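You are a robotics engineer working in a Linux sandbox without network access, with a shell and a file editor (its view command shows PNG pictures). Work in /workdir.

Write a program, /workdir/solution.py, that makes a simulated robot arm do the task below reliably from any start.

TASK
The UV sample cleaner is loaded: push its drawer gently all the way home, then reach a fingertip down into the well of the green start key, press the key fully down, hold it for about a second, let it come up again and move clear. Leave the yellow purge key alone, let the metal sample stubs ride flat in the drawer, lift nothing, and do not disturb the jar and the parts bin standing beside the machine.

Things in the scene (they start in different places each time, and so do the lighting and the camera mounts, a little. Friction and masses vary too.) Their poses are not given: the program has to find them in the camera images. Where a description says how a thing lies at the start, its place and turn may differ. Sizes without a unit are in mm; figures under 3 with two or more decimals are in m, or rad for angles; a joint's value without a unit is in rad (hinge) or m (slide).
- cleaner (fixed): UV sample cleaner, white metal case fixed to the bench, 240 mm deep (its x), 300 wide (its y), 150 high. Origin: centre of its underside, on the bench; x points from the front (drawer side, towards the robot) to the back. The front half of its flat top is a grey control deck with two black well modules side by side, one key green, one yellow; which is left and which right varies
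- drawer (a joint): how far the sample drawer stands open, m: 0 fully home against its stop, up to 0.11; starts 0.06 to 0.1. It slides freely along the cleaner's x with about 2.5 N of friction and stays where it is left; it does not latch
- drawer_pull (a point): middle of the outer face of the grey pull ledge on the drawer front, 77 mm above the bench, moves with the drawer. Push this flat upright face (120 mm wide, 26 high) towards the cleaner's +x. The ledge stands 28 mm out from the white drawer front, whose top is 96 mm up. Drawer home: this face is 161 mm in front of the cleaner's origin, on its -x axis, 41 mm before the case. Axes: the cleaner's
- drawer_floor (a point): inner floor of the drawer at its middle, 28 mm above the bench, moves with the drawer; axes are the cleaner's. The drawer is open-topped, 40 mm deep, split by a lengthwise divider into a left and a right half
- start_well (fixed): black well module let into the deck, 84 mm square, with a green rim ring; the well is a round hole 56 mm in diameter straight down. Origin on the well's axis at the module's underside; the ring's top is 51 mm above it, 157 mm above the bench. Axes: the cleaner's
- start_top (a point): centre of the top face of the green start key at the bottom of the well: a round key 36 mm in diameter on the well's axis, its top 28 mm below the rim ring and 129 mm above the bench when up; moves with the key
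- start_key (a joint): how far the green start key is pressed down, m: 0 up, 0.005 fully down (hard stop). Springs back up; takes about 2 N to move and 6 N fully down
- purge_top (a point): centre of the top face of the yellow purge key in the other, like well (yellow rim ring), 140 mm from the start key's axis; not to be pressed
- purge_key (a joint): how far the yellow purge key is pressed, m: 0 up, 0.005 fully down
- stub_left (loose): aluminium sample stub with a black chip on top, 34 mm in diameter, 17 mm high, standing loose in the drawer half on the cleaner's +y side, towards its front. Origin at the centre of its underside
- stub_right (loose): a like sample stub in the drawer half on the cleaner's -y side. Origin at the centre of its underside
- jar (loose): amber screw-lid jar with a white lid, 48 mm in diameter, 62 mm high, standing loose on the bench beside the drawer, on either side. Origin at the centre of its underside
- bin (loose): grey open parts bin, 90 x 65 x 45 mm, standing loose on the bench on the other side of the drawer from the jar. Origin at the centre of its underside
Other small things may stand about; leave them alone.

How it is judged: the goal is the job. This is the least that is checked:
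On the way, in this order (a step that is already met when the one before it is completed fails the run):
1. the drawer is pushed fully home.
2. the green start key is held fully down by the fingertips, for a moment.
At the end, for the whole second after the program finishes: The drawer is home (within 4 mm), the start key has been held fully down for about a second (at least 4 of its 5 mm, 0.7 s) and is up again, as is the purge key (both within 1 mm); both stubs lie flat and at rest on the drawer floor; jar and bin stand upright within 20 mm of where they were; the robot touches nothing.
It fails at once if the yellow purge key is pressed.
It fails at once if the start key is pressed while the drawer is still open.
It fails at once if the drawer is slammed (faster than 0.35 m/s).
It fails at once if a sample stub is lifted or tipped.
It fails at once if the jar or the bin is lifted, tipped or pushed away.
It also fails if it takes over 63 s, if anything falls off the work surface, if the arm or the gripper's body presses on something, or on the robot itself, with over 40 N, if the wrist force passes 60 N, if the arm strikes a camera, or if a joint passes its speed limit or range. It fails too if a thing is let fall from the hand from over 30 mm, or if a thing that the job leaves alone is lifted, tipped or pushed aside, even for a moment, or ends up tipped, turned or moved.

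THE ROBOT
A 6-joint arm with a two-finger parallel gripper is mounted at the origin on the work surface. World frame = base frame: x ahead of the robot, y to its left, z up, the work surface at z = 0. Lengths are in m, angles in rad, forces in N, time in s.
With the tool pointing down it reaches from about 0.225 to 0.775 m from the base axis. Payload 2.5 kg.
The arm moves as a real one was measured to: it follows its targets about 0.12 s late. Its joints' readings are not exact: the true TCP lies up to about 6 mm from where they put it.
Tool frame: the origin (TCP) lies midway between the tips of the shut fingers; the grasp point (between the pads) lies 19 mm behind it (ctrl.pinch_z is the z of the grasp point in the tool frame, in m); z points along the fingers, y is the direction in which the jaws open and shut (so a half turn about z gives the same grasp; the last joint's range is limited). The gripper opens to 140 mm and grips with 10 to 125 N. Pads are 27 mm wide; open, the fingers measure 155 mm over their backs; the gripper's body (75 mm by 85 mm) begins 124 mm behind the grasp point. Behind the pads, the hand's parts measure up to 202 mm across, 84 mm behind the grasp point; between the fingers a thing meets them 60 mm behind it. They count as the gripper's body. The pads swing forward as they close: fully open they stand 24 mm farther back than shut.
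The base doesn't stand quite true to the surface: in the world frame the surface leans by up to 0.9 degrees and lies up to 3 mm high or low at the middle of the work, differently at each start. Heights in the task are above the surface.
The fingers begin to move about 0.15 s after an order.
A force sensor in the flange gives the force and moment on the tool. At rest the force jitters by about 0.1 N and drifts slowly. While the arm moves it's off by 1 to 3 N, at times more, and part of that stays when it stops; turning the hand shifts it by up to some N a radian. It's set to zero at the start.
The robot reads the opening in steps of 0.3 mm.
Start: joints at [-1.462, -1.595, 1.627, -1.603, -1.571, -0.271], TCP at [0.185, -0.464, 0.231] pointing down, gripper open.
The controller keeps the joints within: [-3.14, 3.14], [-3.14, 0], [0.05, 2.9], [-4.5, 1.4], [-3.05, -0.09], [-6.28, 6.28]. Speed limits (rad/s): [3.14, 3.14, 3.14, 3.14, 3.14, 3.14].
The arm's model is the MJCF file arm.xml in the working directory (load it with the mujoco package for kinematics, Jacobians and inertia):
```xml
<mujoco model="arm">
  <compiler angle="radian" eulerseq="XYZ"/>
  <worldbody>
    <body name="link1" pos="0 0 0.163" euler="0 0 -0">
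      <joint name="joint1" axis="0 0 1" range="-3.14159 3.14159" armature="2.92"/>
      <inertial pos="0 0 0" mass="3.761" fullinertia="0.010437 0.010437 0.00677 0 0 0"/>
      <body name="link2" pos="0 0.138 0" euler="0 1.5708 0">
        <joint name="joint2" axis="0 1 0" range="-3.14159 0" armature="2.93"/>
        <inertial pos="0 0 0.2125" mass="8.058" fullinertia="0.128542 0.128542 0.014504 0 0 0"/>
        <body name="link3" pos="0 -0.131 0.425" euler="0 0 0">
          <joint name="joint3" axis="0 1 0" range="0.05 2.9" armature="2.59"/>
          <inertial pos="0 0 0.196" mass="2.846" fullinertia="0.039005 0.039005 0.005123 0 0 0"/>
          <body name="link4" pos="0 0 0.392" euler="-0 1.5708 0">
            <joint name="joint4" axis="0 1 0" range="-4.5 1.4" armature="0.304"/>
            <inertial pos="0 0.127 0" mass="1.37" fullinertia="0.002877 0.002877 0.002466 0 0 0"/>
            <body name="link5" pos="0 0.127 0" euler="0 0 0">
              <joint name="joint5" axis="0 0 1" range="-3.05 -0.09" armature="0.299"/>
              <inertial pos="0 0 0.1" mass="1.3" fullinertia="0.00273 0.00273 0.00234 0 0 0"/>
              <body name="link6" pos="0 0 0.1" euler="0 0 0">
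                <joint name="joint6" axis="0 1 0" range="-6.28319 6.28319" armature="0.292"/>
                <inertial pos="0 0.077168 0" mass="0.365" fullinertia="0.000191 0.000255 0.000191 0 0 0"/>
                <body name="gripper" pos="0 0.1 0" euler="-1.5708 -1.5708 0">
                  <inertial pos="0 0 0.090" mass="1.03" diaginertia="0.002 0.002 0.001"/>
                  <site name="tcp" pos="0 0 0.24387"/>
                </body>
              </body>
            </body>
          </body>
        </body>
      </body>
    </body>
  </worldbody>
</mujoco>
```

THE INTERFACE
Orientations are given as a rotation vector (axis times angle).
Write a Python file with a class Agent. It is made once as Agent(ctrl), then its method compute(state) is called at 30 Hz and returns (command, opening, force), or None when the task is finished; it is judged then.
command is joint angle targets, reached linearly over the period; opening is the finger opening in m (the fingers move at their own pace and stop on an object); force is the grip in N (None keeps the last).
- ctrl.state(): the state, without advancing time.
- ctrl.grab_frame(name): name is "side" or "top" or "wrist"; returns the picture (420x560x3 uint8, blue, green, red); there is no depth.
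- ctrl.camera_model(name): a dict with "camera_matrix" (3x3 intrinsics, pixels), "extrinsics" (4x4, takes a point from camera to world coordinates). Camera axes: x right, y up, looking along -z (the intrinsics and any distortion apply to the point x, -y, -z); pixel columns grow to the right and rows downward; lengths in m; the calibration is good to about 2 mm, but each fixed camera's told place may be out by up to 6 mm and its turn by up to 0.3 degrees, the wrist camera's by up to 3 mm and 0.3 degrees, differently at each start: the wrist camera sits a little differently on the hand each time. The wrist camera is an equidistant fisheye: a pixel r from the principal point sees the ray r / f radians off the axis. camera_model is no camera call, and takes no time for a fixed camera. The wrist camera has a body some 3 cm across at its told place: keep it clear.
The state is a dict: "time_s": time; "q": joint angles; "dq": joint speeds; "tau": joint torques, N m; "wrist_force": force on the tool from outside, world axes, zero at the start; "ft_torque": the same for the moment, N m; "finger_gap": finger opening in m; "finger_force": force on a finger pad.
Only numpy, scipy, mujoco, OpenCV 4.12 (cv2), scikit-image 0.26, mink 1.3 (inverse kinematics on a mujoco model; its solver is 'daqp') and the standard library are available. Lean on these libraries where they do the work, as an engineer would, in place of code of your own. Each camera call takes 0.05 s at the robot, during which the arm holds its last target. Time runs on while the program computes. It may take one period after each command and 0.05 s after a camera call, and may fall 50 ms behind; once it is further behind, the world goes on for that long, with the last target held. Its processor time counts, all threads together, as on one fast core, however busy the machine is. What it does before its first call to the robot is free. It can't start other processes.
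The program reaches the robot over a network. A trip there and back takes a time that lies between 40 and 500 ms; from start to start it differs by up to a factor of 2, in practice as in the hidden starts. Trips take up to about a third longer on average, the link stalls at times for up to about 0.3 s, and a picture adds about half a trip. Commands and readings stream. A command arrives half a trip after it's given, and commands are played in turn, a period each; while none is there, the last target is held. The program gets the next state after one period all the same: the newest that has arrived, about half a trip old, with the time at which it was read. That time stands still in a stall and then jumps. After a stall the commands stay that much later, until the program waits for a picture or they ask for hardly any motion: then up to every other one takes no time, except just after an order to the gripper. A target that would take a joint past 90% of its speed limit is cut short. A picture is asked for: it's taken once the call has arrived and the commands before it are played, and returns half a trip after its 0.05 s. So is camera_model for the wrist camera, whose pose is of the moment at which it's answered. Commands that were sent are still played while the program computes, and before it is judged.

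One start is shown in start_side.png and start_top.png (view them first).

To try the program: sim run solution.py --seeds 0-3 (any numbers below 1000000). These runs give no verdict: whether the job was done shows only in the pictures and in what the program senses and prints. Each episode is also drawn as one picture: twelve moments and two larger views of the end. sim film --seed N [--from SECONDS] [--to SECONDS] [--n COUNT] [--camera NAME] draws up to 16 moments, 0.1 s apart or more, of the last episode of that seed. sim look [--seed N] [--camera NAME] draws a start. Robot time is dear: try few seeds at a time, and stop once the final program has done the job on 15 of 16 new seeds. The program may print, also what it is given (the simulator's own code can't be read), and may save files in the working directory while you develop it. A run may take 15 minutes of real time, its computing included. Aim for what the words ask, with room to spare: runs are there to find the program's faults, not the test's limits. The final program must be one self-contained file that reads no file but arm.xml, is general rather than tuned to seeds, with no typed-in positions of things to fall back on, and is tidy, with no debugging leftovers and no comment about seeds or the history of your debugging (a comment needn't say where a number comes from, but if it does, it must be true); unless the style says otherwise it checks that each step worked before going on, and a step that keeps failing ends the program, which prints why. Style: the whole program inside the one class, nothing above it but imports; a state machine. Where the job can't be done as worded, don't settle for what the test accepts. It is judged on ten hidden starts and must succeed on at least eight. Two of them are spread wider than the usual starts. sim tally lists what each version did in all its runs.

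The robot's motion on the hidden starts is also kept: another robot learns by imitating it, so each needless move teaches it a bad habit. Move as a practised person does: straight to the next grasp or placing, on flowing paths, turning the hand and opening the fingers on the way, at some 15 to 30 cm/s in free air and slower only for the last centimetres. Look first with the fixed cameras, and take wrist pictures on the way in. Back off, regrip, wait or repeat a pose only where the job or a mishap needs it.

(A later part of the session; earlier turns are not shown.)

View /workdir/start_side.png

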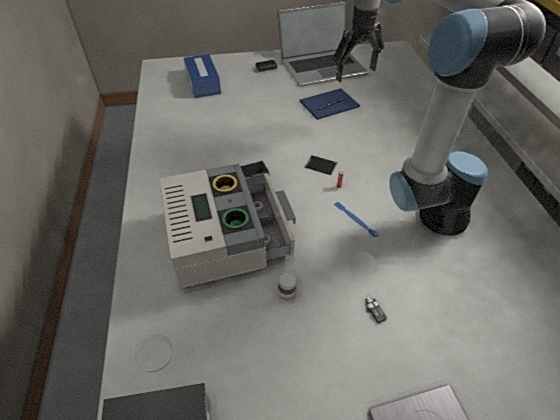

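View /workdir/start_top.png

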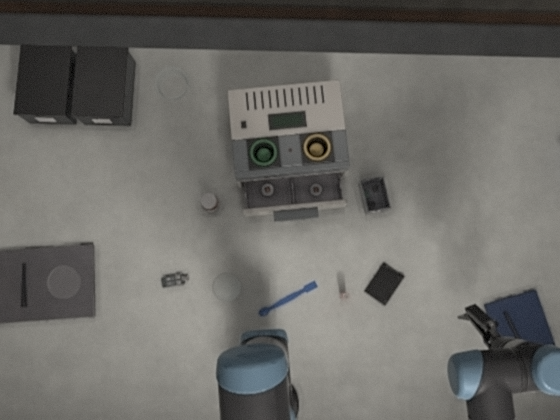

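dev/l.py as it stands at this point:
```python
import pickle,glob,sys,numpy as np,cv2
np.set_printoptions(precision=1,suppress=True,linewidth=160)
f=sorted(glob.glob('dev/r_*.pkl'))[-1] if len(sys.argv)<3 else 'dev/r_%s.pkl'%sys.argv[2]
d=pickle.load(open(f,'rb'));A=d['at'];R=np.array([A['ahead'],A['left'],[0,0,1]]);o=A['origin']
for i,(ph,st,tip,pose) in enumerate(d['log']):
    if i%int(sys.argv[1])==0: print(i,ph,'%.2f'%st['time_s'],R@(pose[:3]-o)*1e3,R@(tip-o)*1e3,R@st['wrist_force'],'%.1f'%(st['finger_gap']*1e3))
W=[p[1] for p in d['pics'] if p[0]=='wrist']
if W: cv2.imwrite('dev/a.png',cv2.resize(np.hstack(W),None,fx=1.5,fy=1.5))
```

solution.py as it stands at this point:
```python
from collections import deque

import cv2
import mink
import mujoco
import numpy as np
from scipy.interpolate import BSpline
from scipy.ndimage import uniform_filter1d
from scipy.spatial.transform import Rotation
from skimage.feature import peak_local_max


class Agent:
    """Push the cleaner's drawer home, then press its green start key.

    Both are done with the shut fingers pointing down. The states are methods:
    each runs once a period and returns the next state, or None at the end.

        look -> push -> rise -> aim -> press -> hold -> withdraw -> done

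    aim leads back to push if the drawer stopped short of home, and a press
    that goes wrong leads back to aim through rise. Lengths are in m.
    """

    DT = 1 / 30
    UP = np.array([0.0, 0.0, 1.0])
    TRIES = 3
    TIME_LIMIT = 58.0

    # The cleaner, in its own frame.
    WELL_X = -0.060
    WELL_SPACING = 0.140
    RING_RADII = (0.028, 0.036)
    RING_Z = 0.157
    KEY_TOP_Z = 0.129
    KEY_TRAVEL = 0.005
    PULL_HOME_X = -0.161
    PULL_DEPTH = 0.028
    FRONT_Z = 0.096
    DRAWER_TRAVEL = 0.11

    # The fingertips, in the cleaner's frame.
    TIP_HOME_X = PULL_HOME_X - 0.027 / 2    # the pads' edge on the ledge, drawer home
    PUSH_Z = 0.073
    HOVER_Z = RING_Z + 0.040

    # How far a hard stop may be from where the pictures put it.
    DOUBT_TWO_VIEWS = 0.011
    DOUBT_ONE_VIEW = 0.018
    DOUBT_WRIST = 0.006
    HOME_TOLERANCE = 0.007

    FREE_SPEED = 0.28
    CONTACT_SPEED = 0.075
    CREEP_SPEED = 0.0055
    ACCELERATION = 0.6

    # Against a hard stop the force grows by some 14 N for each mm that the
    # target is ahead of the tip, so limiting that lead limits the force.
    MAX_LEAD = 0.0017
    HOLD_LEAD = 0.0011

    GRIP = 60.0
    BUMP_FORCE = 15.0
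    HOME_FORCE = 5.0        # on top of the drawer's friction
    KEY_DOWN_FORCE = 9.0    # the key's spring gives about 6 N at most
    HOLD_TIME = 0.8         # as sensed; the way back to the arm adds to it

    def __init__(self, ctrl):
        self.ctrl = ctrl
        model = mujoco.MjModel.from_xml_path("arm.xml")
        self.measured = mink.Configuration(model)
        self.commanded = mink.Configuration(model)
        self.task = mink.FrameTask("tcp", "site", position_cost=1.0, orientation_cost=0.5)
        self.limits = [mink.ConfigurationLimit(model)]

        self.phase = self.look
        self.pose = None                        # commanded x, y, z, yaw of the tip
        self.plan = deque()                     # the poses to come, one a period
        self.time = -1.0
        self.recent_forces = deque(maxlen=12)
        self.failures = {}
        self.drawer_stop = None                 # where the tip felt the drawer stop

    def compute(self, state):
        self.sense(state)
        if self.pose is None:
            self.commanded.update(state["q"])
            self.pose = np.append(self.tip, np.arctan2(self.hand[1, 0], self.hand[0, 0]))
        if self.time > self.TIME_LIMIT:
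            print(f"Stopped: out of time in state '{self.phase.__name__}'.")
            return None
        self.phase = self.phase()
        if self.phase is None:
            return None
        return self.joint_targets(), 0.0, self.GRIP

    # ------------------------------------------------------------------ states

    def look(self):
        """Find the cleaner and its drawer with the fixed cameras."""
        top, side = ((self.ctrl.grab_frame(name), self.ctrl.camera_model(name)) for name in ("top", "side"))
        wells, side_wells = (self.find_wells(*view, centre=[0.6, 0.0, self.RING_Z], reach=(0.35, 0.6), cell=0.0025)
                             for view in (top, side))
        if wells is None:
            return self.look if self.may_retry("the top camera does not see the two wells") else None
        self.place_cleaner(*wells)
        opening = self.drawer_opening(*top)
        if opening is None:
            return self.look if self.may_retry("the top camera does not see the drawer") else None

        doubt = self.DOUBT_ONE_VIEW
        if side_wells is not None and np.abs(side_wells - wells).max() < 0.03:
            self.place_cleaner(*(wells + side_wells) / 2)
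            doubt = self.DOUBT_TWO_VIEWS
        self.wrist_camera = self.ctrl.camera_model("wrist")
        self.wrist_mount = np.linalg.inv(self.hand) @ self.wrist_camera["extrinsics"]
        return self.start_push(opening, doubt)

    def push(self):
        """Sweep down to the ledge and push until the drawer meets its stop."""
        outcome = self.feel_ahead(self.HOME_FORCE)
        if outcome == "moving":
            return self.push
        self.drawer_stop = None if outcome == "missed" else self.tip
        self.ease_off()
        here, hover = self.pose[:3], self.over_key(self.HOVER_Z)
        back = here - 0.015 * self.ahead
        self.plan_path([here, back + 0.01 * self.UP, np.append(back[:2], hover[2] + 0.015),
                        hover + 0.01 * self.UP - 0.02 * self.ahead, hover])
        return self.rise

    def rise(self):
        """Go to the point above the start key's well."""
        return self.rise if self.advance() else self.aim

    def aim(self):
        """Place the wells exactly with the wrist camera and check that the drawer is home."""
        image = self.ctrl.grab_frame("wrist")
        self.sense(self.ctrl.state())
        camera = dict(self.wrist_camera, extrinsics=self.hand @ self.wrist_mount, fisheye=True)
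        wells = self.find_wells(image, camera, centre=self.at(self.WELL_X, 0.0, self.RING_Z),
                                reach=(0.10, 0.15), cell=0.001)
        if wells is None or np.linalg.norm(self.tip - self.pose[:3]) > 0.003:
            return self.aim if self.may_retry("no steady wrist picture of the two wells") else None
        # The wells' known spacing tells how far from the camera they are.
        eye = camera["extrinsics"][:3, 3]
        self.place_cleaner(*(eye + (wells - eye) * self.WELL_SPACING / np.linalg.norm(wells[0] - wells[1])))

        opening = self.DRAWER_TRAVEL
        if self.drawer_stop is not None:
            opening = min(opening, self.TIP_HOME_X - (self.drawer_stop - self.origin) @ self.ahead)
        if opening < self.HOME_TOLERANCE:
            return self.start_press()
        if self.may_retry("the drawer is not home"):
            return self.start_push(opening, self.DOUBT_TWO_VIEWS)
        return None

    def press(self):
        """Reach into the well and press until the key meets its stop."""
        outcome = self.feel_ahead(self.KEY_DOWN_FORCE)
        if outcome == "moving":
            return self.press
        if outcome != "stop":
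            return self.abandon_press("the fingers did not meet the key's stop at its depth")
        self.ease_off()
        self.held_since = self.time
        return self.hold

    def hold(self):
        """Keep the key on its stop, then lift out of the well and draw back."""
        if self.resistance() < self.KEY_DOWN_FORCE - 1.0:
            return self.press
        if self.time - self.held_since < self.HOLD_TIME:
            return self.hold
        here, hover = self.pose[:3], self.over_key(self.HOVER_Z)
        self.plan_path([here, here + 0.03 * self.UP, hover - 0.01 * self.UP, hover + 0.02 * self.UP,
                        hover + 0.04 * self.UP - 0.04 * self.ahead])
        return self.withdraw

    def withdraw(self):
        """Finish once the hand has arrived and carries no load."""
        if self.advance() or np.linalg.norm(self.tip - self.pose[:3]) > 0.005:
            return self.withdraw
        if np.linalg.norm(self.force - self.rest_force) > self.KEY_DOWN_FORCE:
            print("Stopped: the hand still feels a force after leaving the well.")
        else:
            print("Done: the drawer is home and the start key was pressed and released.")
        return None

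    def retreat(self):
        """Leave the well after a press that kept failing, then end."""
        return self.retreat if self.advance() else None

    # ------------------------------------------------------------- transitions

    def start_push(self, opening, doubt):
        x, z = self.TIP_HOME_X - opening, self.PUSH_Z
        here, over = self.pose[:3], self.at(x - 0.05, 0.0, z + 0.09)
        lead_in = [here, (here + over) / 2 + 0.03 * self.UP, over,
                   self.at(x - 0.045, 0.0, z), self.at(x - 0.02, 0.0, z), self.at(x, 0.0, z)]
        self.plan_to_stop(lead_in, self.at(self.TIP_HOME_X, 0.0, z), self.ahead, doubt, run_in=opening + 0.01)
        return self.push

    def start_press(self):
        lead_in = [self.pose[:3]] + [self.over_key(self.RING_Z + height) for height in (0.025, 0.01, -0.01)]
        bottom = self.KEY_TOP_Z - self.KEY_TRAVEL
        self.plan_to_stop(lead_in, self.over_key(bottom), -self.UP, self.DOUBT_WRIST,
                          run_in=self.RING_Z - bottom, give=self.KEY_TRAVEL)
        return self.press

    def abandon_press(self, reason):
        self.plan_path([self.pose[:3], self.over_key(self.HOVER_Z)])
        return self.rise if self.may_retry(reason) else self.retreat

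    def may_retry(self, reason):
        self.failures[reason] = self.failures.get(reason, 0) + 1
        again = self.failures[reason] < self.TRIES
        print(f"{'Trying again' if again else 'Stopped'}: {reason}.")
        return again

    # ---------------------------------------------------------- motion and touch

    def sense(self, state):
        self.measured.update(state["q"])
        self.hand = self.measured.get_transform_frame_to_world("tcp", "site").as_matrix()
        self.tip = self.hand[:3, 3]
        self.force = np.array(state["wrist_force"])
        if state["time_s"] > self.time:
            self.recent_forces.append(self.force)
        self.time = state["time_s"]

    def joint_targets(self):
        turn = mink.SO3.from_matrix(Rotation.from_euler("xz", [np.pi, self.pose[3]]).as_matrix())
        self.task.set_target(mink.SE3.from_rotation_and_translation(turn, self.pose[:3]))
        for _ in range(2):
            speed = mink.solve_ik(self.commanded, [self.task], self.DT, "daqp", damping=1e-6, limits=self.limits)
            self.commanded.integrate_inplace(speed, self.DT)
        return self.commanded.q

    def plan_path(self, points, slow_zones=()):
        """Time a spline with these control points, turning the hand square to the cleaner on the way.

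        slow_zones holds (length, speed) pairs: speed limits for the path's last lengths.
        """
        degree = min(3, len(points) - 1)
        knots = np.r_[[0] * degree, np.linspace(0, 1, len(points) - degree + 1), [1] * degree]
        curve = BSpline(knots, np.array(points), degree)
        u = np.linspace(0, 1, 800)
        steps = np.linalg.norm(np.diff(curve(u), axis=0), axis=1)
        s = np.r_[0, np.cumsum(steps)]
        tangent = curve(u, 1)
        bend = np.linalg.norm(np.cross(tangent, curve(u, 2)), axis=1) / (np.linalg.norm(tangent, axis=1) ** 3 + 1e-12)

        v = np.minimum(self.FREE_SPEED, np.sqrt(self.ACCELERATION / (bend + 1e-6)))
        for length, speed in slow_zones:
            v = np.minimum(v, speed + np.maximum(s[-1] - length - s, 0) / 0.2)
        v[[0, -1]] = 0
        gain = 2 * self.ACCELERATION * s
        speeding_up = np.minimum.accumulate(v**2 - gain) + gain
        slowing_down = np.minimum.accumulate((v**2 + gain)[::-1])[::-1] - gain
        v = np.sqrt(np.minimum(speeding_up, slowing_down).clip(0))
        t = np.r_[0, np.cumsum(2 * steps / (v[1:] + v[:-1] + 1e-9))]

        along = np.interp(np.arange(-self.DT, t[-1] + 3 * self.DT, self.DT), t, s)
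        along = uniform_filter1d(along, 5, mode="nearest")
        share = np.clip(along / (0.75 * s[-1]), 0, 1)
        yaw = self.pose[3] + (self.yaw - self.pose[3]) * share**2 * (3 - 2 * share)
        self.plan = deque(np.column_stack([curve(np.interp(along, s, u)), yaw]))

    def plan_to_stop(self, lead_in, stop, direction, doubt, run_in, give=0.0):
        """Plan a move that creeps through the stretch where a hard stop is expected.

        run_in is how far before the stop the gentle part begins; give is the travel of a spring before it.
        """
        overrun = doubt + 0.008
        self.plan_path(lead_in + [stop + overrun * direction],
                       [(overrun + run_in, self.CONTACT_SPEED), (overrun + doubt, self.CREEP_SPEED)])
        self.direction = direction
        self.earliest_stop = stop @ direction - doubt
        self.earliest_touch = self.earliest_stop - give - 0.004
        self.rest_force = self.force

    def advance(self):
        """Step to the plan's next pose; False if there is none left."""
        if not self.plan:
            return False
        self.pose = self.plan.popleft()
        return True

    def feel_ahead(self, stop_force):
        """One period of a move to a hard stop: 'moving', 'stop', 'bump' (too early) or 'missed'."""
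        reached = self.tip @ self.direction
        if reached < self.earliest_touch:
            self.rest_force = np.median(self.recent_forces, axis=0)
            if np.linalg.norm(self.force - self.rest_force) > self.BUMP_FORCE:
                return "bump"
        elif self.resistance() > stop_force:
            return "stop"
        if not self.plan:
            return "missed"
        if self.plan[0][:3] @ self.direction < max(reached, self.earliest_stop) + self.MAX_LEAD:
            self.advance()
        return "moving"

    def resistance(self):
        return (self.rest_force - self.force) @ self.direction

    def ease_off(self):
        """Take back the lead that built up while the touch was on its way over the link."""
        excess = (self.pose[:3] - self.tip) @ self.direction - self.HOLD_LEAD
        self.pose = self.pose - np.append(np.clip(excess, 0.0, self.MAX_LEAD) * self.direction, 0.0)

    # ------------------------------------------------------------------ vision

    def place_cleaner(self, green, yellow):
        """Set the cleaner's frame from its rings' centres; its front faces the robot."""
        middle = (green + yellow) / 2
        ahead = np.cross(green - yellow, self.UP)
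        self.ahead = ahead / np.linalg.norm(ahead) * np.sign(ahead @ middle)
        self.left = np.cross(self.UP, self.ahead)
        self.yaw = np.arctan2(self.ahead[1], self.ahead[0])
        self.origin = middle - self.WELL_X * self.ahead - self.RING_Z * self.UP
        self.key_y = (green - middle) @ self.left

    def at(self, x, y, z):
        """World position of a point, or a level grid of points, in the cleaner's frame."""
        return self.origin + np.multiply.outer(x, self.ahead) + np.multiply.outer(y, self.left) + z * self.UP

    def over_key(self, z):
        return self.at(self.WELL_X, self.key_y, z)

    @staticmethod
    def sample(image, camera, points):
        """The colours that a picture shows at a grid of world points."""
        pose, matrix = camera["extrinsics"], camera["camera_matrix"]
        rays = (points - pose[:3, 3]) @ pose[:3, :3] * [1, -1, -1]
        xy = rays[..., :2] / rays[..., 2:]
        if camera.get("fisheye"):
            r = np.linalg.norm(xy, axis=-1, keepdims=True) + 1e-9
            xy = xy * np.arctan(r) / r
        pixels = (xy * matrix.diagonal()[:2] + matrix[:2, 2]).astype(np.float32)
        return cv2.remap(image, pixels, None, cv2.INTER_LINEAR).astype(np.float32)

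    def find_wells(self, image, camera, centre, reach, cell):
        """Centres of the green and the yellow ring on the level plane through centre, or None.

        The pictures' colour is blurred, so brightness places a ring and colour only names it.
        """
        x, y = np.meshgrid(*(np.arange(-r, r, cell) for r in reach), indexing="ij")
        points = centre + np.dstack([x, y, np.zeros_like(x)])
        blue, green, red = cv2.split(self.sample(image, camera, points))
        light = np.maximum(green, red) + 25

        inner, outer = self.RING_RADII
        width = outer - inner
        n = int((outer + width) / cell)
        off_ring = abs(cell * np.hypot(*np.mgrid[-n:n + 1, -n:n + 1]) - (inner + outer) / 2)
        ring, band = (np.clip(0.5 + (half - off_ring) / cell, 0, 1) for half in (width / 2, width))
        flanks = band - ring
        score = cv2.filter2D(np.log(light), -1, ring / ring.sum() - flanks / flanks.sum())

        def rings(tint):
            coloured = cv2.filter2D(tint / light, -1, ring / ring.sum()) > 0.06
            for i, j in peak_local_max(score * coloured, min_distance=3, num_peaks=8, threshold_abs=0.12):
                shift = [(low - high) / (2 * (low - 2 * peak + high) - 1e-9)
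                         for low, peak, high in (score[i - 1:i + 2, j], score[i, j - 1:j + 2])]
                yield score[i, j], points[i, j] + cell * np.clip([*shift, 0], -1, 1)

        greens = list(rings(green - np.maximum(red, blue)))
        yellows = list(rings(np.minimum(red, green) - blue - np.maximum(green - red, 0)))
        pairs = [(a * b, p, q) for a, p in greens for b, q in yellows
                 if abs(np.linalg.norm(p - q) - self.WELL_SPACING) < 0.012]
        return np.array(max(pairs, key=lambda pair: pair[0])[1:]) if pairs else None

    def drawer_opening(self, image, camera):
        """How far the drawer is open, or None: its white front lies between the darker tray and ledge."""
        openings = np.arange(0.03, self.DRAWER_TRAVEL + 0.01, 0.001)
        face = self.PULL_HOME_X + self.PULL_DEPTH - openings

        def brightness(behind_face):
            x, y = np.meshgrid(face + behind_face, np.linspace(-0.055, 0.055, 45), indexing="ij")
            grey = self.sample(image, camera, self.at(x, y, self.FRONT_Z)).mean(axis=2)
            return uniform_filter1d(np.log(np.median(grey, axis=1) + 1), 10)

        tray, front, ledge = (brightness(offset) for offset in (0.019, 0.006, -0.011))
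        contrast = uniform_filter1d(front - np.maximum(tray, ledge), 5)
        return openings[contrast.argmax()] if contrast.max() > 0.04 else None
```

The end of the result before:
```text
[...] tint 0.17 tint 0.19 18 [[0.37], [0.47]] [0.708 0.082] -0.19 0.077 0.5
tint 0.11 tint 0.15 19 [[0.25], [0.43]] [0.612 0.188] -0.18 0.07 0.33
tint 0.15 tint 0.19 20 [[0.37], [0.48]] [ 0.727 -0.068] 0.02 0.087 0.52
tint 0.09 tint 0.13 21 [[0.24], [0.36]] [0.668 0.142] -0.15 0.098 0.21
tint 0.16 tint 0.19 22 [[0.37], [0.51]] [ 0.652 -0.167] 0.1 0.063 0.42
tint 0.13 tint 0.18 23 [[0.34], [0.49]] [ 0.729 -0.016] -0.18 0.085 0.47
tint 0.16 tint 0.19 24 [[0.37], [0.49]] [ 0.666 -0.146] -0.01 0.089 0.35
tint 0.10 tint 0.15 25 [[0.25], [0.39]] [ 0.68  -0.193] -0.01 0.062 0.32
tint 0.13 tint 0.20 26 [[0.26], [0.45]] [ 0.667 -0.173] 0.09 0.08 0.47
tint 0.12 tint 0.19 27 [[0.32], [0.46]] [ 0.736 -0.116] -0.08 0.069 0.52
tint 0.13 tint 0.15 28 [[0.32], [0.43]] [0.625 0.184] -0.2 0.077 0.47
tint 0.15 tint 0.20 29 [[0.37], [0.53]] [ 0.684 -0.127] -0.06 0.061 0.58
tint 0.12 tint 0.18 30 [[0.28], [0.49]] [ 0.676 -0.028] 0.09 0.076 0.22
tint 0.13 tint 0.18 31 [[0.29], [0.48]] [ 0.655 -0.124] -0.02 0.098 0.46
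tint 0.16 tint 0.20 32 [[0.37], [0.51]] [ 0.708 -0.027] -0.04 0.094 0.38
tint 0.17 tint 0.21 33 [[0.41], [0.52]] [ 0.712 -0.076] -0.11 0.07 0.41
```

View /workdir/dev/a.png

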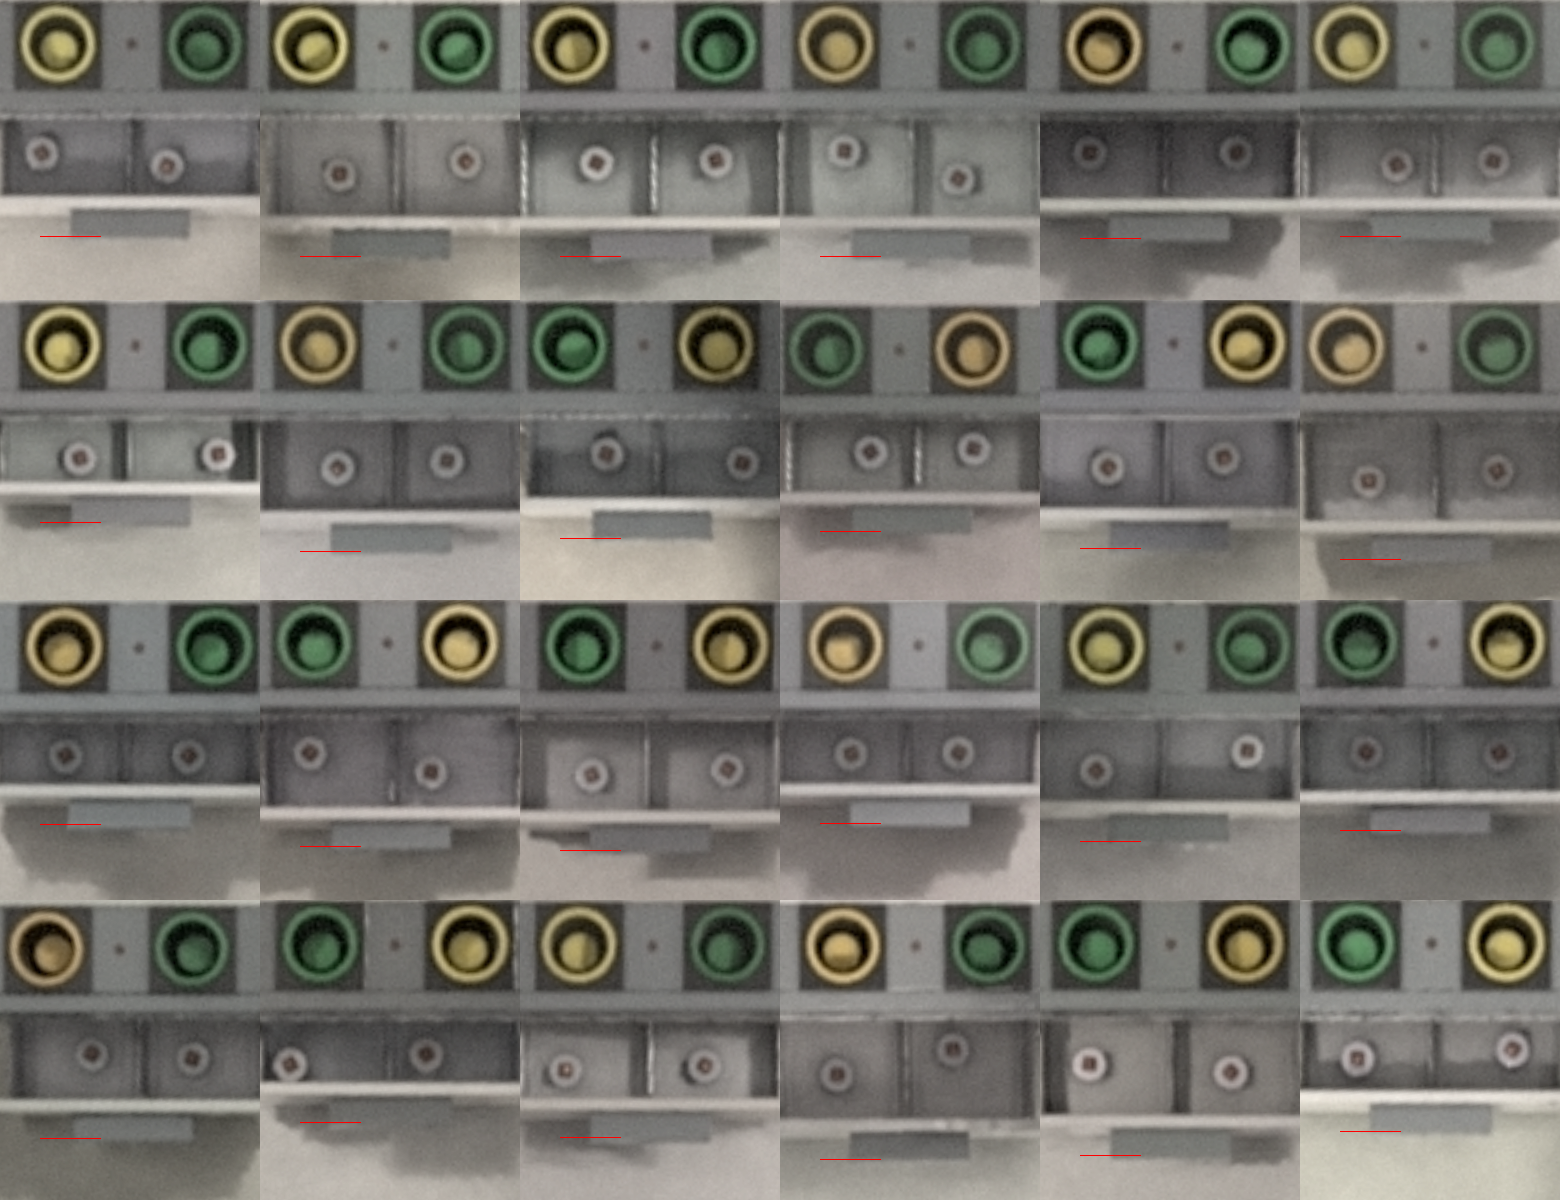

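```bash
cd /workdir; python - <<'E'
s=open('solution.py').read()
i=s.index('        top, side = ((self');j=s.index('        self.wrist_camera = self.ctrl')
s=s[:i]+'''        sightings = []
        for name in ("top", "side"):
            view = self.ctrl.grab_frame(name), self.ctrl.camera_model(name)
            wells = self.find_wells(*view, centre=[0.6, 0.0, self.RING_Z], reach=(0.35, 0.6), cell=0.0025)
            if wells is not None and all(np.abs(wells - other).max() < 0.03 for other, _ in sightings):
                self.place_cleaner(*wells)
                sightings.append((wells, self.drawer_opening(*view)))
        openings = [opening for _, opening in sightings if opening is not None]
        if not openings:
            return self.look if self.may_retry("the fixed cameras do not see the wells and the drawer") else None
        self.place_cleaner(*np.mean([wells for wells, _ in sightings], axis=0))
'''+s[j:]
s=s.replace("return self.start_push(opening, doubt)","return self.start_push(openings[0], self.DOUBT_TWO_VIEWS if len(sightings) == 2 else self.DOUBT_ONE_VIEW)")
s=s.replace("> 0.06\n","> 0.04\n").replace("threshold_abs=0.12","threshold_abs=0.08")
open('solution.py','w').write(s)
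E
cat > dev/s.py <<'E'
import sys;sys.path.insert(0,'.')
import pickle,glob,numpy as np
from solution import Agent
a=Agent(None)
np.set_printoptions(precision=1,suppress=True,linewidth=200)
for f in sorted(glob.glob('dev/r_*.pkl'))[-int(sys.argv[1]):]:
    d=pickle.load(open(f,'rb'));A=d['at'];R=np.array([A['ahead'],A['left'],[0,0,1]]);o=A['origin'];L=d['log']
    ph=np.array([l[0] for l in L]);t=np.array([l[1]['time_s'] for l in L]);tip=np.array([R@(l[2]-o)*1e3 for l in L]);cmd=np.array([R@(l[3][:3]-o)*1e3 for l in L]);F=np.array([R@l[1]['wrist_force'] for l in L])
    ch=[0]+[i for i in range(1,len(L)) if ph[i]!=ph[i-1]]
    P={p[0]:p[1] for p in d['pics']};O=[];W=[]
    for n in('top','side'):
        w=a.find_wells(P[n],P[n+'_m'],[.6,0,.157],(.35,.6),.0025);a.place_cleaner(*w);O.append(round(a.drawer_opening(P[n],P[n+'_m'])or 0,3));W.append(R@(a.origin-o)*1e3)
    r=np.where(ph=='rise')[0][0];h=np.where(ph=='hold')[0];Fz=F[:,2]-(R@A['rest_force'])[2]
    late=np.arange(len(L))>np.where(ph=='press')[0][0]
    dn=late&(tip[:,2]<tip[h,2].min()+.5);touch=np.where(late&(Fz>1.5)&(tip[:,2]<137))[0][0]
    print(f[-10:-4],' '.join('%s@%.1f'%(ph[i],t[i]) for i in ch),'end %.1f'%t[-1],'maxgap %.2f'%np.diff(t)[3:].max())
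    print('   open',O,'top/side err',*W,'fixed-cam stop err %.1f'%(tip[r,0]+174.5-np.mean(W,0)[0]),'| stop err %.1f tipz %.1f'%(tip[r,0]+174.5,tip[r,2]),'Fd %.0f'%np.linalg.norm(F[r-5:r+15]-F[r-20],axis=1).max())
    print('   key bottom %.1f travel %.1f holdF %.1f..%.1f down %.2fs endF %.1f'%(tip[h,2].min(),tip[touch,2]-tip[h,2].min(),Fz[h].min(),Fz[h].max(),np.ptp(t[dn]),np.linalg.norm(F[-1]-R@A['rest_force'])))
E
cat solution.py dev/wrap.txt > logged.py; sim run logged.py --seeds 13,19,21,28 || sim run logged.py --seeds 18-21; python dev/s.py 4
```

```text
seed 13: ran (15.4 s, 0.05 s of it while the program computed)
  peaks (forces smoothed over 0.04 s; joint_speed as a share of its limit): {'wrist_N': 15.98, 'joint_speed': 0.26}
  printed:
    Done: the drawer is home and the start key was pressed and released.
    log 1799213756541058
seed 19: ran (14.63 s, 0.05 s of it while the program computed)
  peaks (forces smoothed over 0.04 s; joint_speed as a share of its limit): {'wrist_N': 18.63, 'joint_speed': 0.33}
  printed:
    Done: the drawer is home and the start key was pressed and released.
    log 1799213755651057
seed 21: ran (15.85 s)
  peaks (forces smoothed over 0.04 s; joint_speed as a share of its limit): {'wrist_N': 17.4, 'joint_speed': 0.31}
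  printed:
    Done: the drawer is home and the start key was pressed and released.
    log 1799213757943450
seed 28: ran (15.92 s, 0.05 s of it while the program computed)
  peaks (forces smoothed over 0.04 s; joint_speed as a share of its limit): {'wrist_N': 17.12, 'joint_speed': 0.34}
  printed:
    Done: the drawer is home and the start key was pressed and released.
    log 1799213755583616
seed 13 drawn, picture: /workdir/pics/film_9_13.png
seed 19 drawn, picture: /workdir/pics/film_9_19.png
seed 21 drawn, picture: /workdir/pics/film_9_21.png
seed 28 drawn, picture: /workdir/pics/film_9_28.png
4 run
583616 look@0.0 push@0.4 rise@8.6 aim@10.2 press@10.3 hold@12.6 withdraw@13.4 end 14.6 maxgap 0.17
   open [np.float64(0.079), np.float64(0.077)] top/side err [-8.9  7.9 -5. ] [-6.   3.2 -5. ] fixed-cam stop err 5.5 | stop err -2.0 tipz 68.0 Fd 14
   key bottom 125.7 travel 5.1 holdF 11.8..15.3 down 1.17s endF 1.2
651057 look@0.0 push@0.5 rise@7.5 aim@9.0 press@9.2 hold@11.3 withdraw@12.1 end 13.3 maxgap 0.20
   open [np.float64(0.07), np.float64(0.072)] top/side err [-0.6  7.8 -3.3] [ 3.9  1.1 -3.3] fixed-cam stop err -1.3 | stop err 0.4 tipz 69.7 Fd 16
   key bottom 126.6 travel 5.2 holdF 11.2..14.5 down 1.17s endF 0.8
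541058 look@0.0 push@0.4 rise@7.2 aim@8.8 press@9.0 hold@11.8 withdraw@12.6 end 13.9 maxgap 0.23
   open [np.float64(0.095), np.float64(0.096)] top/side err [ 3.1  7.8 -3.4] [-4.7  4.7 -3.4] fixed-cam stop err -0.3 | stop err -1.1 tipz 69.3 Fd 16
   key bottom 123.4 travel 5.2 holdF 13.0..14.7 down 1.18s endF 0.6
943450 look@0.0 push@0.4 rise@8.3 aim@9.9 press@10.1 hold@12.4 withdraw@13.3 end 14.5 maxgap 0.21
   open [np.float64(0.097), np.float64(0.095)] top/side err [ 2.2 11.1 -2.5] [-7.8  6.8 -2.5] fixed-cam stop err 0.7 | stop err -2.1 tipz 70.1 Fd 13
   key bottom 125.3 travel 5.2 holdF 12.0..17.1 down 1.17s endF 0.5
```

```bash
cd /workdir; python dev/l.py 4 | sed -n 14,110p
```

View /workdir/pics/film_9_28.png

```text
52 push 2.07 [-347.5 -269.4  204.2] [-352.3 -332.5  211.7] [-0.6 -0.2  0.5] 0.0
56 push 2.20 [-344.4 -232.6  198.9] [-349.1 -295.6  207.6] [-0.1  0.5  0.1] 0.0
60 push 2.33 [-341.2 -195.9  192.6] [-346.  -258.7  202.7] [-0.3  0.7  1.1] 0.0
64 push 2.47 [-338.1 -159.5  185.2] [-342.8 -222.   197.1] [-0.5  0.3  0.6] 0.0
68 push 2.60 [-334.9 -123.4  176.4] [-339.7 -185.5  190.5] [-0.7 -0.6  0.7] 0.0
72 push 2.73 [-331.6  -87.7  165.7] [-336.5 -149.2  182.7] [-0.4 -0.3 -0.2] 0.0
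76 push 2.87 [-328.4  -53.1  152.3] [-333.3 -113.2  173.4] [-0.3  0.3 -1.1] 0.0
80 push 3.00 [-325.   -21.3  134.9] [-330.   -77.9  162. ] [-1.1  0.5 -0.2] 0.0
84 push 3.13 [-321.7   -0.1  114.9] [-326.7  -43.9  147.4] [-0.8  0.8  0.4] 0.0
88 push 3.27 [-318.2    8.1   94.3] [-323.5  -15.2  129. ] [-0.   1.6 -0.1] 0.0
92 push 3.40 [-311.8    8.5   77.1] [-320.6    2.   108.9] [-1.6  1.2  0.1] 0.0
96 push 3.53 [-299.6    8.5   70.7] [-316.4    7.7   88.9] [-1.8  1.  -1. ] 0.0
100 push 3.67 [-285.6    8.6   70.5] [-307.7    8.4   74.8] [-1.5  0.4 -0.8] 0.0
104 push 3.80 [-275.3    8.6   70.5] [-295.3    8.5   71.1] [-0.9  0.1 -0.3] 0.0
108 push 3.93 [-265.3    8.6   70.5] [-282.8    8.6   70.6] [-1.9  0.8  0.2] 0.0
112 push 4.07 [-255.3    8.6   70.5] [-272.7    8.6   70.5] [-4.5 -0.3  2.8] 0.0
116 push 4.20 [-245.3    8.6   70.5] [-262.7    8.6   70.4] [-3.4 -0.6  0.7] -0.0
120 push 4.33 [-235.3    8.6   70.5] [-252.8    8.6   70.4] [-3.9  0.3  0.1] -0.0
124 push 4.47 [-225.3    8.6   70.5] [-242.8    8.5   70.3] [-3.5 -0.8 -0.8] -0.0
128 push 4.59 [-215.3    8.7   70.5] [-233.5    8.5   70.2] [-4.5 -0.4 -1.1] -0.0
132 push 4.73 [-205.3    8.7   70.5] [-223.     8.5   70.2] [-3.6 -0.2 -2.6] -0.0
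136 push 4.87 [-196.9    8.7   70.5] [-213.     8.5   70.1] [-3.8 -0.5 -2.1] 0.0
140 push 5.00 [-192.2    8.7   70.5] [-203.4    8.5   70.1] [-3.4 -0.8 -1.7] 0.0
144 push 5.12 [-189.8    8.7   70.5] [-196.5    8.5   70.1] [-3.1  0.2 -1.9] 0.0
148 push 5.27 [-188.5    8.7   70.5] [-192.1    8.5   70.2] [-3.6  0.  -1.7] 0.0
152 push 5.40 [-187.6    8.7   70.5] [-190.     8.5   70.2] [-3.8 -0.5 -1.4] 0.0
156 push 5.53 [-186.8    8.7   70.5] [-188.8    8.5   70.2] [-3.4 -0.3 -1.6] 0.0
160 push 5.67 [-186.3    8.7   70.5] [-187.9    8.5   70.2] [-3.4 -0.2 -2.2] 0.0
164 push 5.80 [-185.7    8.7   70.5] [-187.2    8.5   70.2] [-3.4 -0.7 -2.1] 0.0
168 push 5.93 [-185.     8.7   70.5] [-186.6    8.5   70.1] [-3.6 -0.7 -2.4] 0.0
172 push 6.07 [-184.4    8.7   70.5] [-186.     8.5   70.1] [-3.9 -1.  -2.1] 0.0
176 push 6.20 [-183.9    8.7   70.5] [-185.4    8.5   70.1] [-4.  -0.9 -2.2] 0.0
180 push 6.33 [-183.1    8.7   70.5] [-184.8    8.5   70.1] [-3.8 -0.9 -2.2] 0.0
184 push 6.47 [-182.6    8.7   70.5] [-184.2    8.5   70.1] [-3.7 -1.2 -2.3] 0.0
188 push 6.60 [-181.9    8.7   70.5] [-183.5    8.5   70.2] [-3.6 -0.8 -2. ] 0.0
192 push 6.73 [-181.3    8.7   70.5] [-182.9    8.5   70.2] [-4.  -1.  -2.2] 0.0
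196 push 6.87 [-180.8    8.7   70.5] [-182.3    8.5   70.2] [-3.9 -0.7 -2.1] 0.0
200 push 7.00 [-180.     8.7   70.5] [-181.6    8.5   70.2] [-3.5 -0.6 -2.2] 0.0
204 push 7.13 [-179.5    8.7   70.5] [-181.1    8.5   70.1] [-3.2 -1.  -2.1] 0.0
208 push 7.26 [-178.9    8.7   70.5] [-180.5    8.5   70.1] [-3.2 -0.8 -2.4] 0.0
212 push 7.39 [-178.2    8.7   70.5] [-179.8    8.5   70.1] [-2.8 -1.1 -2.2] 0.0
216 push 7.53 [-177.8    8.7   70.5] [-179.3    8.5   70.2] [-2.9 -1.3 -1.9] 0.0
220 push 7.67 [-177.3    8.7   70.5] [-178.9    8.5   70.1] [-3.  -0.8 -2. ] 0.0
224 push 7.80 [-176.9    8.7   70.5] [-178.4    8.5   70.2] [-3.3 -0.9 -1.6] 0.0
228 push 7.93 [-176.2    8.7   70.5] [-177.7    8.5   70.1] [-3.1 -0.6 -2.2] 0.0
232 push 8.07 [-175.6    8.7   70.5] [-177.2    8.5   70.1] [-3.5 -1.1 -2.2] 0.0
236 push 8.20 [-175.1    8.7   70.5] [-176.7    8.5   70.1] [-6.3 -0.9  0.3] 0.0
240 rise 8.33 [-175.8    8.7   70.7] [-176.5    8.5   70.1] [-11.9  -2.1   4.9] 0.0
244 rise 8.47 [-179.5    8.7   75. ] [-176.6    8.6   70.1] [-9.9 -2.1  2.3] 0.0
248 rise 8.60 [-184.4    8.3   90.1] [-177.2    8.7   71.5] [-0.2  0.  -0.5] 0.0
252 rise 8.72 [-185.2    6.4  116.6] [-181.1    8.5   78.5] [-0.9  0.9 -2.4] 0.0
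256 rise 8.87 [-178.5    1.   149. ] [-184.8    7.7   97.9] [-1.4  0.7 -1.8] 0.0
260 rise 9.00 [-165.1   -7.8  174.2] [-183.     4.9  126.6] [-0.8  0.6 -0. ] 0.0
264 rise 9.13 [-145.   -20.7  190.6] [-174.    -1.4  156.7] [-1.3  1.1  0.4] 0.0
268 rise 9.27 [-116.9  -37.9  199.8] [-158.9  -11.3  178.9] [-1.5  1.   1.3] 0.0
272 rise 9.40 [-90.3 -52.2 201. ] [-136.2  -25.6  193.6] [-1.2  0.8 -0.2] 0.0
276 rise 9.53 [-72.3 -59.5 198.1] [-108.5  -42.   200.2] [1.  0.4 0.4] 0.0
280 rise 9.67 [-63.9 -61.1 195.1] [-84.9 -54.2 200. ] [0.2 0.4 1. ] 0.0
284 rise 9.80 [-62.7 -61.2 194.5] [-69.9 -59.8 196.9] [-0.8  0.4 -0.2] 0.0
288 press 10.10 [-62.6 -61.4 194.3] [-62.8 -61.2 194.5] [-0.6  0.8  0.3] 0.0
292 press 10.23 [-61.7 -64.4 189.6] [-62.7 -61.2 194.5] [-0.7  1.   0.3] 0.0
296 press 10.36 [-60.1 -69.5 175.5] [-62.4 -62.  193.4] [-1.1  1.1  1. ] 0.0
300 press 10.50 [-60.  -70.  159.9] [-60.9 -66.2 185.5] [-0.8 -0.6  0.4] 0.0
304 press 10.57 [-60.  -70.  149.2] [-60.2 -68.5 177.5] [-0.4  0.7  0.2] 0.0
308 press 10.77 [-60.  -70.  140.2] [-60.1 -70.  158.2] [-0.9  0.3  0.7] 0.0
312 press 10.90 [-60.  -70.  134.7] [-60.  -70.  148.8] [-0.5  0.4  0.2] 0.0
316 press 11.03 [-60.  -70.  131.9] [-60.  -70.  140.2] [-1.2  0.3  0. ] 0.0
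320 press 11.17 [-60.  -70.  130.4] [-60.  -70.  134.9] [-0.4  0.1  0. ] 0.0
324 press 11.30 [-60.  -70.  129.6] [-60.  -70.  131.9] [-0.2  0.7 -0.1] 0.0
328 press 11.43 [-60.  -70.  128.9] [-60.  -70.  130.5] [-1.3  0.5  2.3] 0.0
332 press 11.57 [-60.  -70.  128.1] [-60.  -70.  129.7] [-1.7  0.4  3. ] 0.0
336 press 11.70 [-60.  -70.  127.4] [-60. -70. 129.] [-1.8  0.2  3.3] 0.0
340 press 11.83 [-60.  -70.  126.8] [-60.  -70.  128.3] [-2.2 -0.   3.9] 0.0
344 press 11.97 [-60.  -70.  126.1] [-60.  -70.  127.7] [-2.5 -0.1  4.9] 0.0
348 press 12.10 [-60.  -70.  125.4] [-60. -70. 127.] [-2.7 -0.1  5.4] 0.0
352 press 12.23 [-60.  -70.  124.6] [-60.  -70.  126.3] [-3.1 -0.   5.8] 0.0
356 press 12.37 [-60.  -70.  123.9] [-60.  -70.  125.6] [-3.8 -0.2  7.5] 0.0
360 hold 12.50 [-60.  -70.  124.4] [-59.9 -70.  125.4] [-7.5 -0.7 16.1] 0.0
364 hold 12.63 [-60.  -70.  124.4] [-59.9 -70.  125.4] [-6.8 -0.6 14.4] 0.0
368 hold 12.77 [-60.  -70.  124.4] [-59.9 -70.  125.4] [-6.6 -0.6 14.2] 0.0
372 hold 12.90 [-60.  -70.  124.4] [-59.9 -70.  125.4] [-6.7 -0.6 13.9] 0.0
376 hold 13.03 [-60.  -70.  124.4] [-59.9 -70.  125.4] [-6.9 -0.5 14.3] 0.0
380 hold 13.17 [-60.  -70.  124.4] [-59.9 -70.  125.4] [-6.7 -0.5 14.3] 0.0
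384 withdraw 13.30 [-60.  -70.  124.7] [-59.9 -70.  125.4] [-6.8 -0.5 14.3] 0.0
388 withdraw 13.43 [-60.  -70.  130.4] [-59.9 -70.  125.4] [-6.3 -0.5 13.4] 0.0
392 withdraw 13.57 [-60.  -70.  146.4] [-60.  -70.  126.6] [-1.9 -0.3  4.6] 0.0
396 withdraw 13.70 [-60.  -70.  172.2] [-60.1 -70.  135.1] [-0.8 -0.4 -1.1] 0.0
400 withdraw 13.83 [-60.5 -70.  197.4] [-60.1 -70.  154. ] [-0.8  0.6 -1.2] 0.0
404 withdraw 13.97 [-69.1 -70.  215.6] [-59.8 -70.  180.1] [0.4 1.  1. ] 0.0
408 withdraw 14.10 [-85.6 -70.  229. ] [-62.7 -70.  202.5] [0.4 0.4 0.2] 0.0
412 withdraw 14.23 [-96.9 -70.  235.4] [-74.3 -70.  219.5] [-0.4  1.   1.1] 0.0
416 withdraw 14.37 [-99.9 -70.  237. ] [-89.  -70.  230.9] [-0.7  0.5  0.1] 0.0
```

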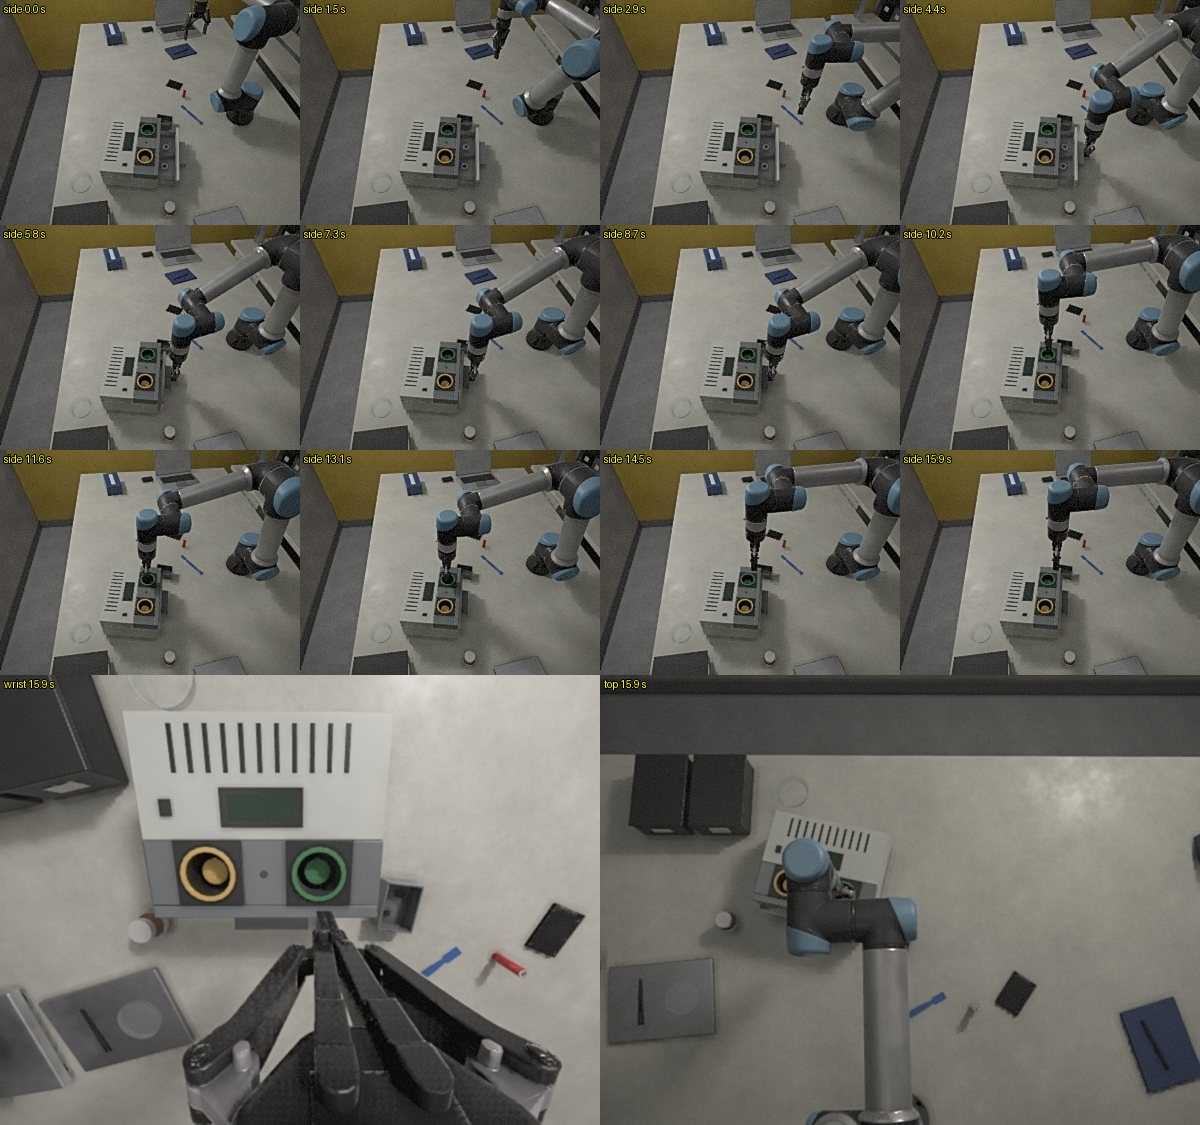

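```bash
cd /workdir; sed -i 's/CREEP_SPEED = 0.0055/CREEP_SPEED = 0.0075/; s/MAX_LEAD = 0.0017/MAX_LEAD = 0.0023/; s/(0.75 \* s\[-1\])/(0.65 * s[-1])/' solution.py
cat solution.py dev/wrap.txt > logged.py
cat logged.py - > faulty.py <<'E'
_L=Agent
class Agent(_L):
    def feel_ahead(s,f):
        done=s.__dict__.setdefault('_inj',set())
        if f not in done and s.tip@s.direction>s.earliest_stop-(0.04 if f==s.HOME_FORCE else 0.02):
            done.add(f); return 'bump'
        return super().feel_ahead(f)
E
sim run faulty.py --seeds 22; python dev/l.py 8 | cut -c1-110
```

```text
seed 22: ran (18.67 s)
  peaks (forces smoothed over 0.04 s; joint_speed as a share of its limit): {'wrist_N': 22.32, 'joint_speed': 0.31}
  printed:
    Trying again: the drawer is not home.
    Trying again: the fingers did not meet the key's stop at its depth.
    Done: the drawer is home and the start key was pressed and released.
    log 1799213805887546
seed 22 drawn, picture: /workdir/pics/film_10_22.png
1 run
0 look 0.00 [-472.  -284.6  229.7] [-472.  -284.6  229.7] [0. 0. 0.] 139.9
8 push 0.55 [-465.1 -273.9  229.3] [-471.5 -283.8  229.7] [-0.1 -0.9 -0.7] 125.9
16 push 0.81 [-436.2 -229.6  226.5] [-460.2 -266.5  228.9] [-1.  -0.6 -0.7] 61.5
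24 push 1.08 [-395.9 -167.7  218.1] [-426.2 -214.7  225. ] [-0.5 -0.8  0.4] 0.3
32 push 1.35 [-356.  -106.7  202.3] [-385.9 -153.1  215. ] [1.4 0.1 0.9] 0.0
40 push 1.62 [-318.   -49.   174.5] [-346.3  -92.7  196.7] [ 1.3 -0.2  0.4] 0.0
48 push 1.88 [-288.1   -5.6  127.8] [-309.4  -37.1  164.5] [0.6 1.1 1. ] 0.0
56 push 2.15 [-274.1    2.7   80.6] [-284.1   -2.2  114.8] [ 2.  -0.7 -0.9] 0.0
64 push 2.42 [-248.7    2.7   71.5] [-269.1    2.7   76.4] [ 0.5 -0.5 -0.2] 0.0
72 push 2.67 [-227.9    2.7   71.5] [-244.3    2.7   71.6] [ 1.3 -0.6 -0.5] 0.0
80 rise 2.95 [-215.3    2.7   71.5] [-223.4    2.7   71.5] [-2.2 -0.3  1.8] -0.0
88 rise 3.22 [-223.     2.5   86.2] [-216.5    2.8   72.4] [ 1.2 -0.1 -0.6] -0.0
96 rise 3.48 [-217.5   -3.   140.9] [-223.9    2.    97.4] [ 1.2 -1.6 -1.4] -0.0
104 rise 3.75 [-180.3  -20.6  185.4] [-210.    -6.7  153.9] [ 1.1  0.1 -0.1] -0.0
112 rise 4.02 [-116.1  -49.1  201.9] [-165.2  -27.6  191.6] [1.1 0.  1.1] -0.0
120 rise 4.28 [-69.8 -65.7 198.7] [-102.4  -54.7  202. ] [ 1.  -0.5  0.5] -0.0
128 rise 4.55 [-60.4 -67.1 195.5] [-65.8 -66.4 197.1] [ 2.  -0.5 -0.1] -0.0
136 push 5.18 [-66.2 -65.3 196.2] [-60.6 -67.1 195.5] [ 0.9 -0.2 -0.1] -0.0
144 push 5.45 [-106.7  -52.7  199.1] [-73.4 -63.1 196.8] [ 2.2 -0.8  0. ] -0.0
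152 push 5.72 [-175.8  -31.2  194.1] [-123.1  -47.8  199.2] [ 1.7 -1.   0.3] -0.0
160 push 5.98 [-239.9  -11.1  166.2] [-192.4  -26.4  189.7] [ 0.6 -0.9  1. ] -0.0
168 push 6.25 [-269.7   -1.1  117.7] [-243.2  -10.   163. ] [ 0.4  0.1 -0.8] -0.0
176 push 6.52 [-261.7   -0.1   76.5] [-262.3   -4.   137. ] [0.2 0.2 0.4] -0.0
184 push 6.78 [-235.2   -0.1   71.9] [-267.    -0.3   88.8] [ 0.1 -1.4 -0.2] -0.0
192 push 7.05 [-215.1   -0.1   71.9] [-245.2   -0.1   72.4] [ 1.1 -0.7 -0.7] -0.0
200 push 7.25 [-195.6   -0.1   71.9] [-227.9   -0.1   72. ] [ 1.1 -0.6 -0.1] -0.0
208 push 7.58 [-186.3   -0.1   71.9] [-203.1   -0.2   71.9] [-2.4 -0.   1.3] -0.0
216 push 7.85 [-183.5   -0.1   71.9] [-189.1   -0.2   71.9] [-1.6 -1.   1.3] -0.0
224 push 8.12 [-182.3   -0.1   71.9] [-184.6   -0.2   71.9] [-1.6 -0.5  1.7] -0.0
232 push 8.38 [-180.5   -0.1   71.9] [-182.7   -0.2   71.9] [-1.6 -0.8  1.7] -0.0
240 push 8.65 [-179.    -0.1   71.9] [-181.    -0.2   71.9] [-1.7 -0.8  1.4] -0.0
248 push 8.92 [-177.    -0.1   71.9] [-179.    -0.2   71.9] [-1.8 -0.7  1.7] -0.0
256 push 9.18 [-175.    -0.1   71.9] [-177.    -0.2   71.9] [-1.4 -0.3  1.7] -0.0
264 push 9.45 [-173.    -0.1   71.9] [-175.    -0.2   71.9] [-1.  -0.8  1.6] -0.0
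272 rise 9.72 [-172.6   -0.1   72. ] [-173.6   -0.2   71.9] [-10.9   1.1   9.7] 0.0
280 rise 9.98 [-180.4   -0.3   86.6] [-174.1   -0.1   72.8] [ 1.9 -0.7 -0. ] -0.0
288 rise 10.25 [-177.9   -6.1  142.6] [-181.7   -0.8   97.8] [ 0.9  0.7 -1.1] -0.0
296 rise 10.52 [-147.7  -25.7  188.5] [-171.7  -10.2  156.3] [ 0.9 -0.2  0.6] -0.0
304 rise 10.78 [-92.8 -58.  202.7] [-134.7  -33.9  194.4] [-0.5 -0.8  1.7] -0.0
312 rise 11.05 [-61.3 -69.9 197.1] [-82.8 -62.6 201.6] [ 1.1 -0.7 -0.5] 0.0
320 press 11.44 [-58.9 -70.1 195.9] [-59.1 -70.1 195.9] [ 1.  -0.4  0. ] -0.0
328 press 11.71 [-59.2 -70.1 179.1] [-58.9 -70.2 194.5] [ 1.3 -0.8  0.8] -0.0
336 press 11.97 [-59.3 -70.1 150.7] [-59.1 -70.2 170.5] [ 1.1 -1.1  0.5] -0.0
344 rise 12.24 [-59.3 -70.1 137.4] [-59.3 -70.1 146. ] [ 1.2 -0.9 -0.2] -0.0
352 rise 12.51 [-59.3 -70.1 154.3] [-59.4 -70.  138.8] [ 0.8 -0.9  0.2] -0.0
360 rise 12.78 [-59.3 -70.1 190.6] [-59.3 -70.1 164.5] [ 1.3 -1.  -0.3] -0.0
368 aim 13.03 [-59.3 -70.1 196. ] [-59.2 -70.2 195.7] [ 0.5 -0.8  0.3] -0.0
376 press 13.43 [-59.8 -70.  183.3] [-59.2 -70.1 195.4] [ 0.8 -0.8  0.4] -0.0
384 press 13.71 [-60.  -70.  153.8] [-59.8 -70.1 174.8] [ 1.3 -0.3  0.6] -0.0
392 press 13.97 [-60.  -70.  136.5] [-60.  -70.  149.7] [ 1.2 -0.8  0.6] -0.0
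400 press 14.24 [-60.  -70.  130.6] [-60.  -70.  134.7] [ 1.1 -0.6  0.3] -0.0
408 press 14.51 [-60.  -70.  128.5] [-60.  -70.  130.2] [ 0.6 -0.2  2.5] -0.0
416 press 14.78 [-60.  -70.  126.5] [-60.  -70.  128.6] [-0.4 -0.1  3.9] -0.0
424 press 15.03 [-60.  -70.  124.7] [-60.  -70.1 126.8] [-0.6  0.5  5.3] -0.0
432 hold 15.31 [-60.  -70.  124.3] [-59.9 -70.1 125.3] [-4.6  2.7 16.7] 0.0
440 hold 15.57 [-60.  -70.  124.3] [-59.9 -70.1 125.4] [-4.   2.  14.1] 0.0
448 hold 15.83 [-60.  -70.  124.3] [-60.  -70.1 125.4] [-4.2  2.  14.1] 0.0
456 withdraw 16.11 [-60.  -70.  124.4] [-60.  -70.1 125.4] [-4.1  2.2 13.9] 0.0
464 withdraw 16.38 [-60.  -70.  141.3] [-60. -70. 126.] [-0.1  0.1  5.2] 0.0
472 withdraw 16.64 [-60.1 -70.  191.9] [-60.1 -69.9 149.6] [ 0.9 -0.4 -1.2] -0.0
480 withdraw 16.91 [-81.5 -70.  226.3] [-61.6 -70.2 198.8] [ 1.7 -0.5 -0.1] -0.0
488 withdraw 17.18 [-99.7 -70.  236.9] [-86.6 -70.1 229.3] [ 1.  -0.7  1. ] -0.0
```

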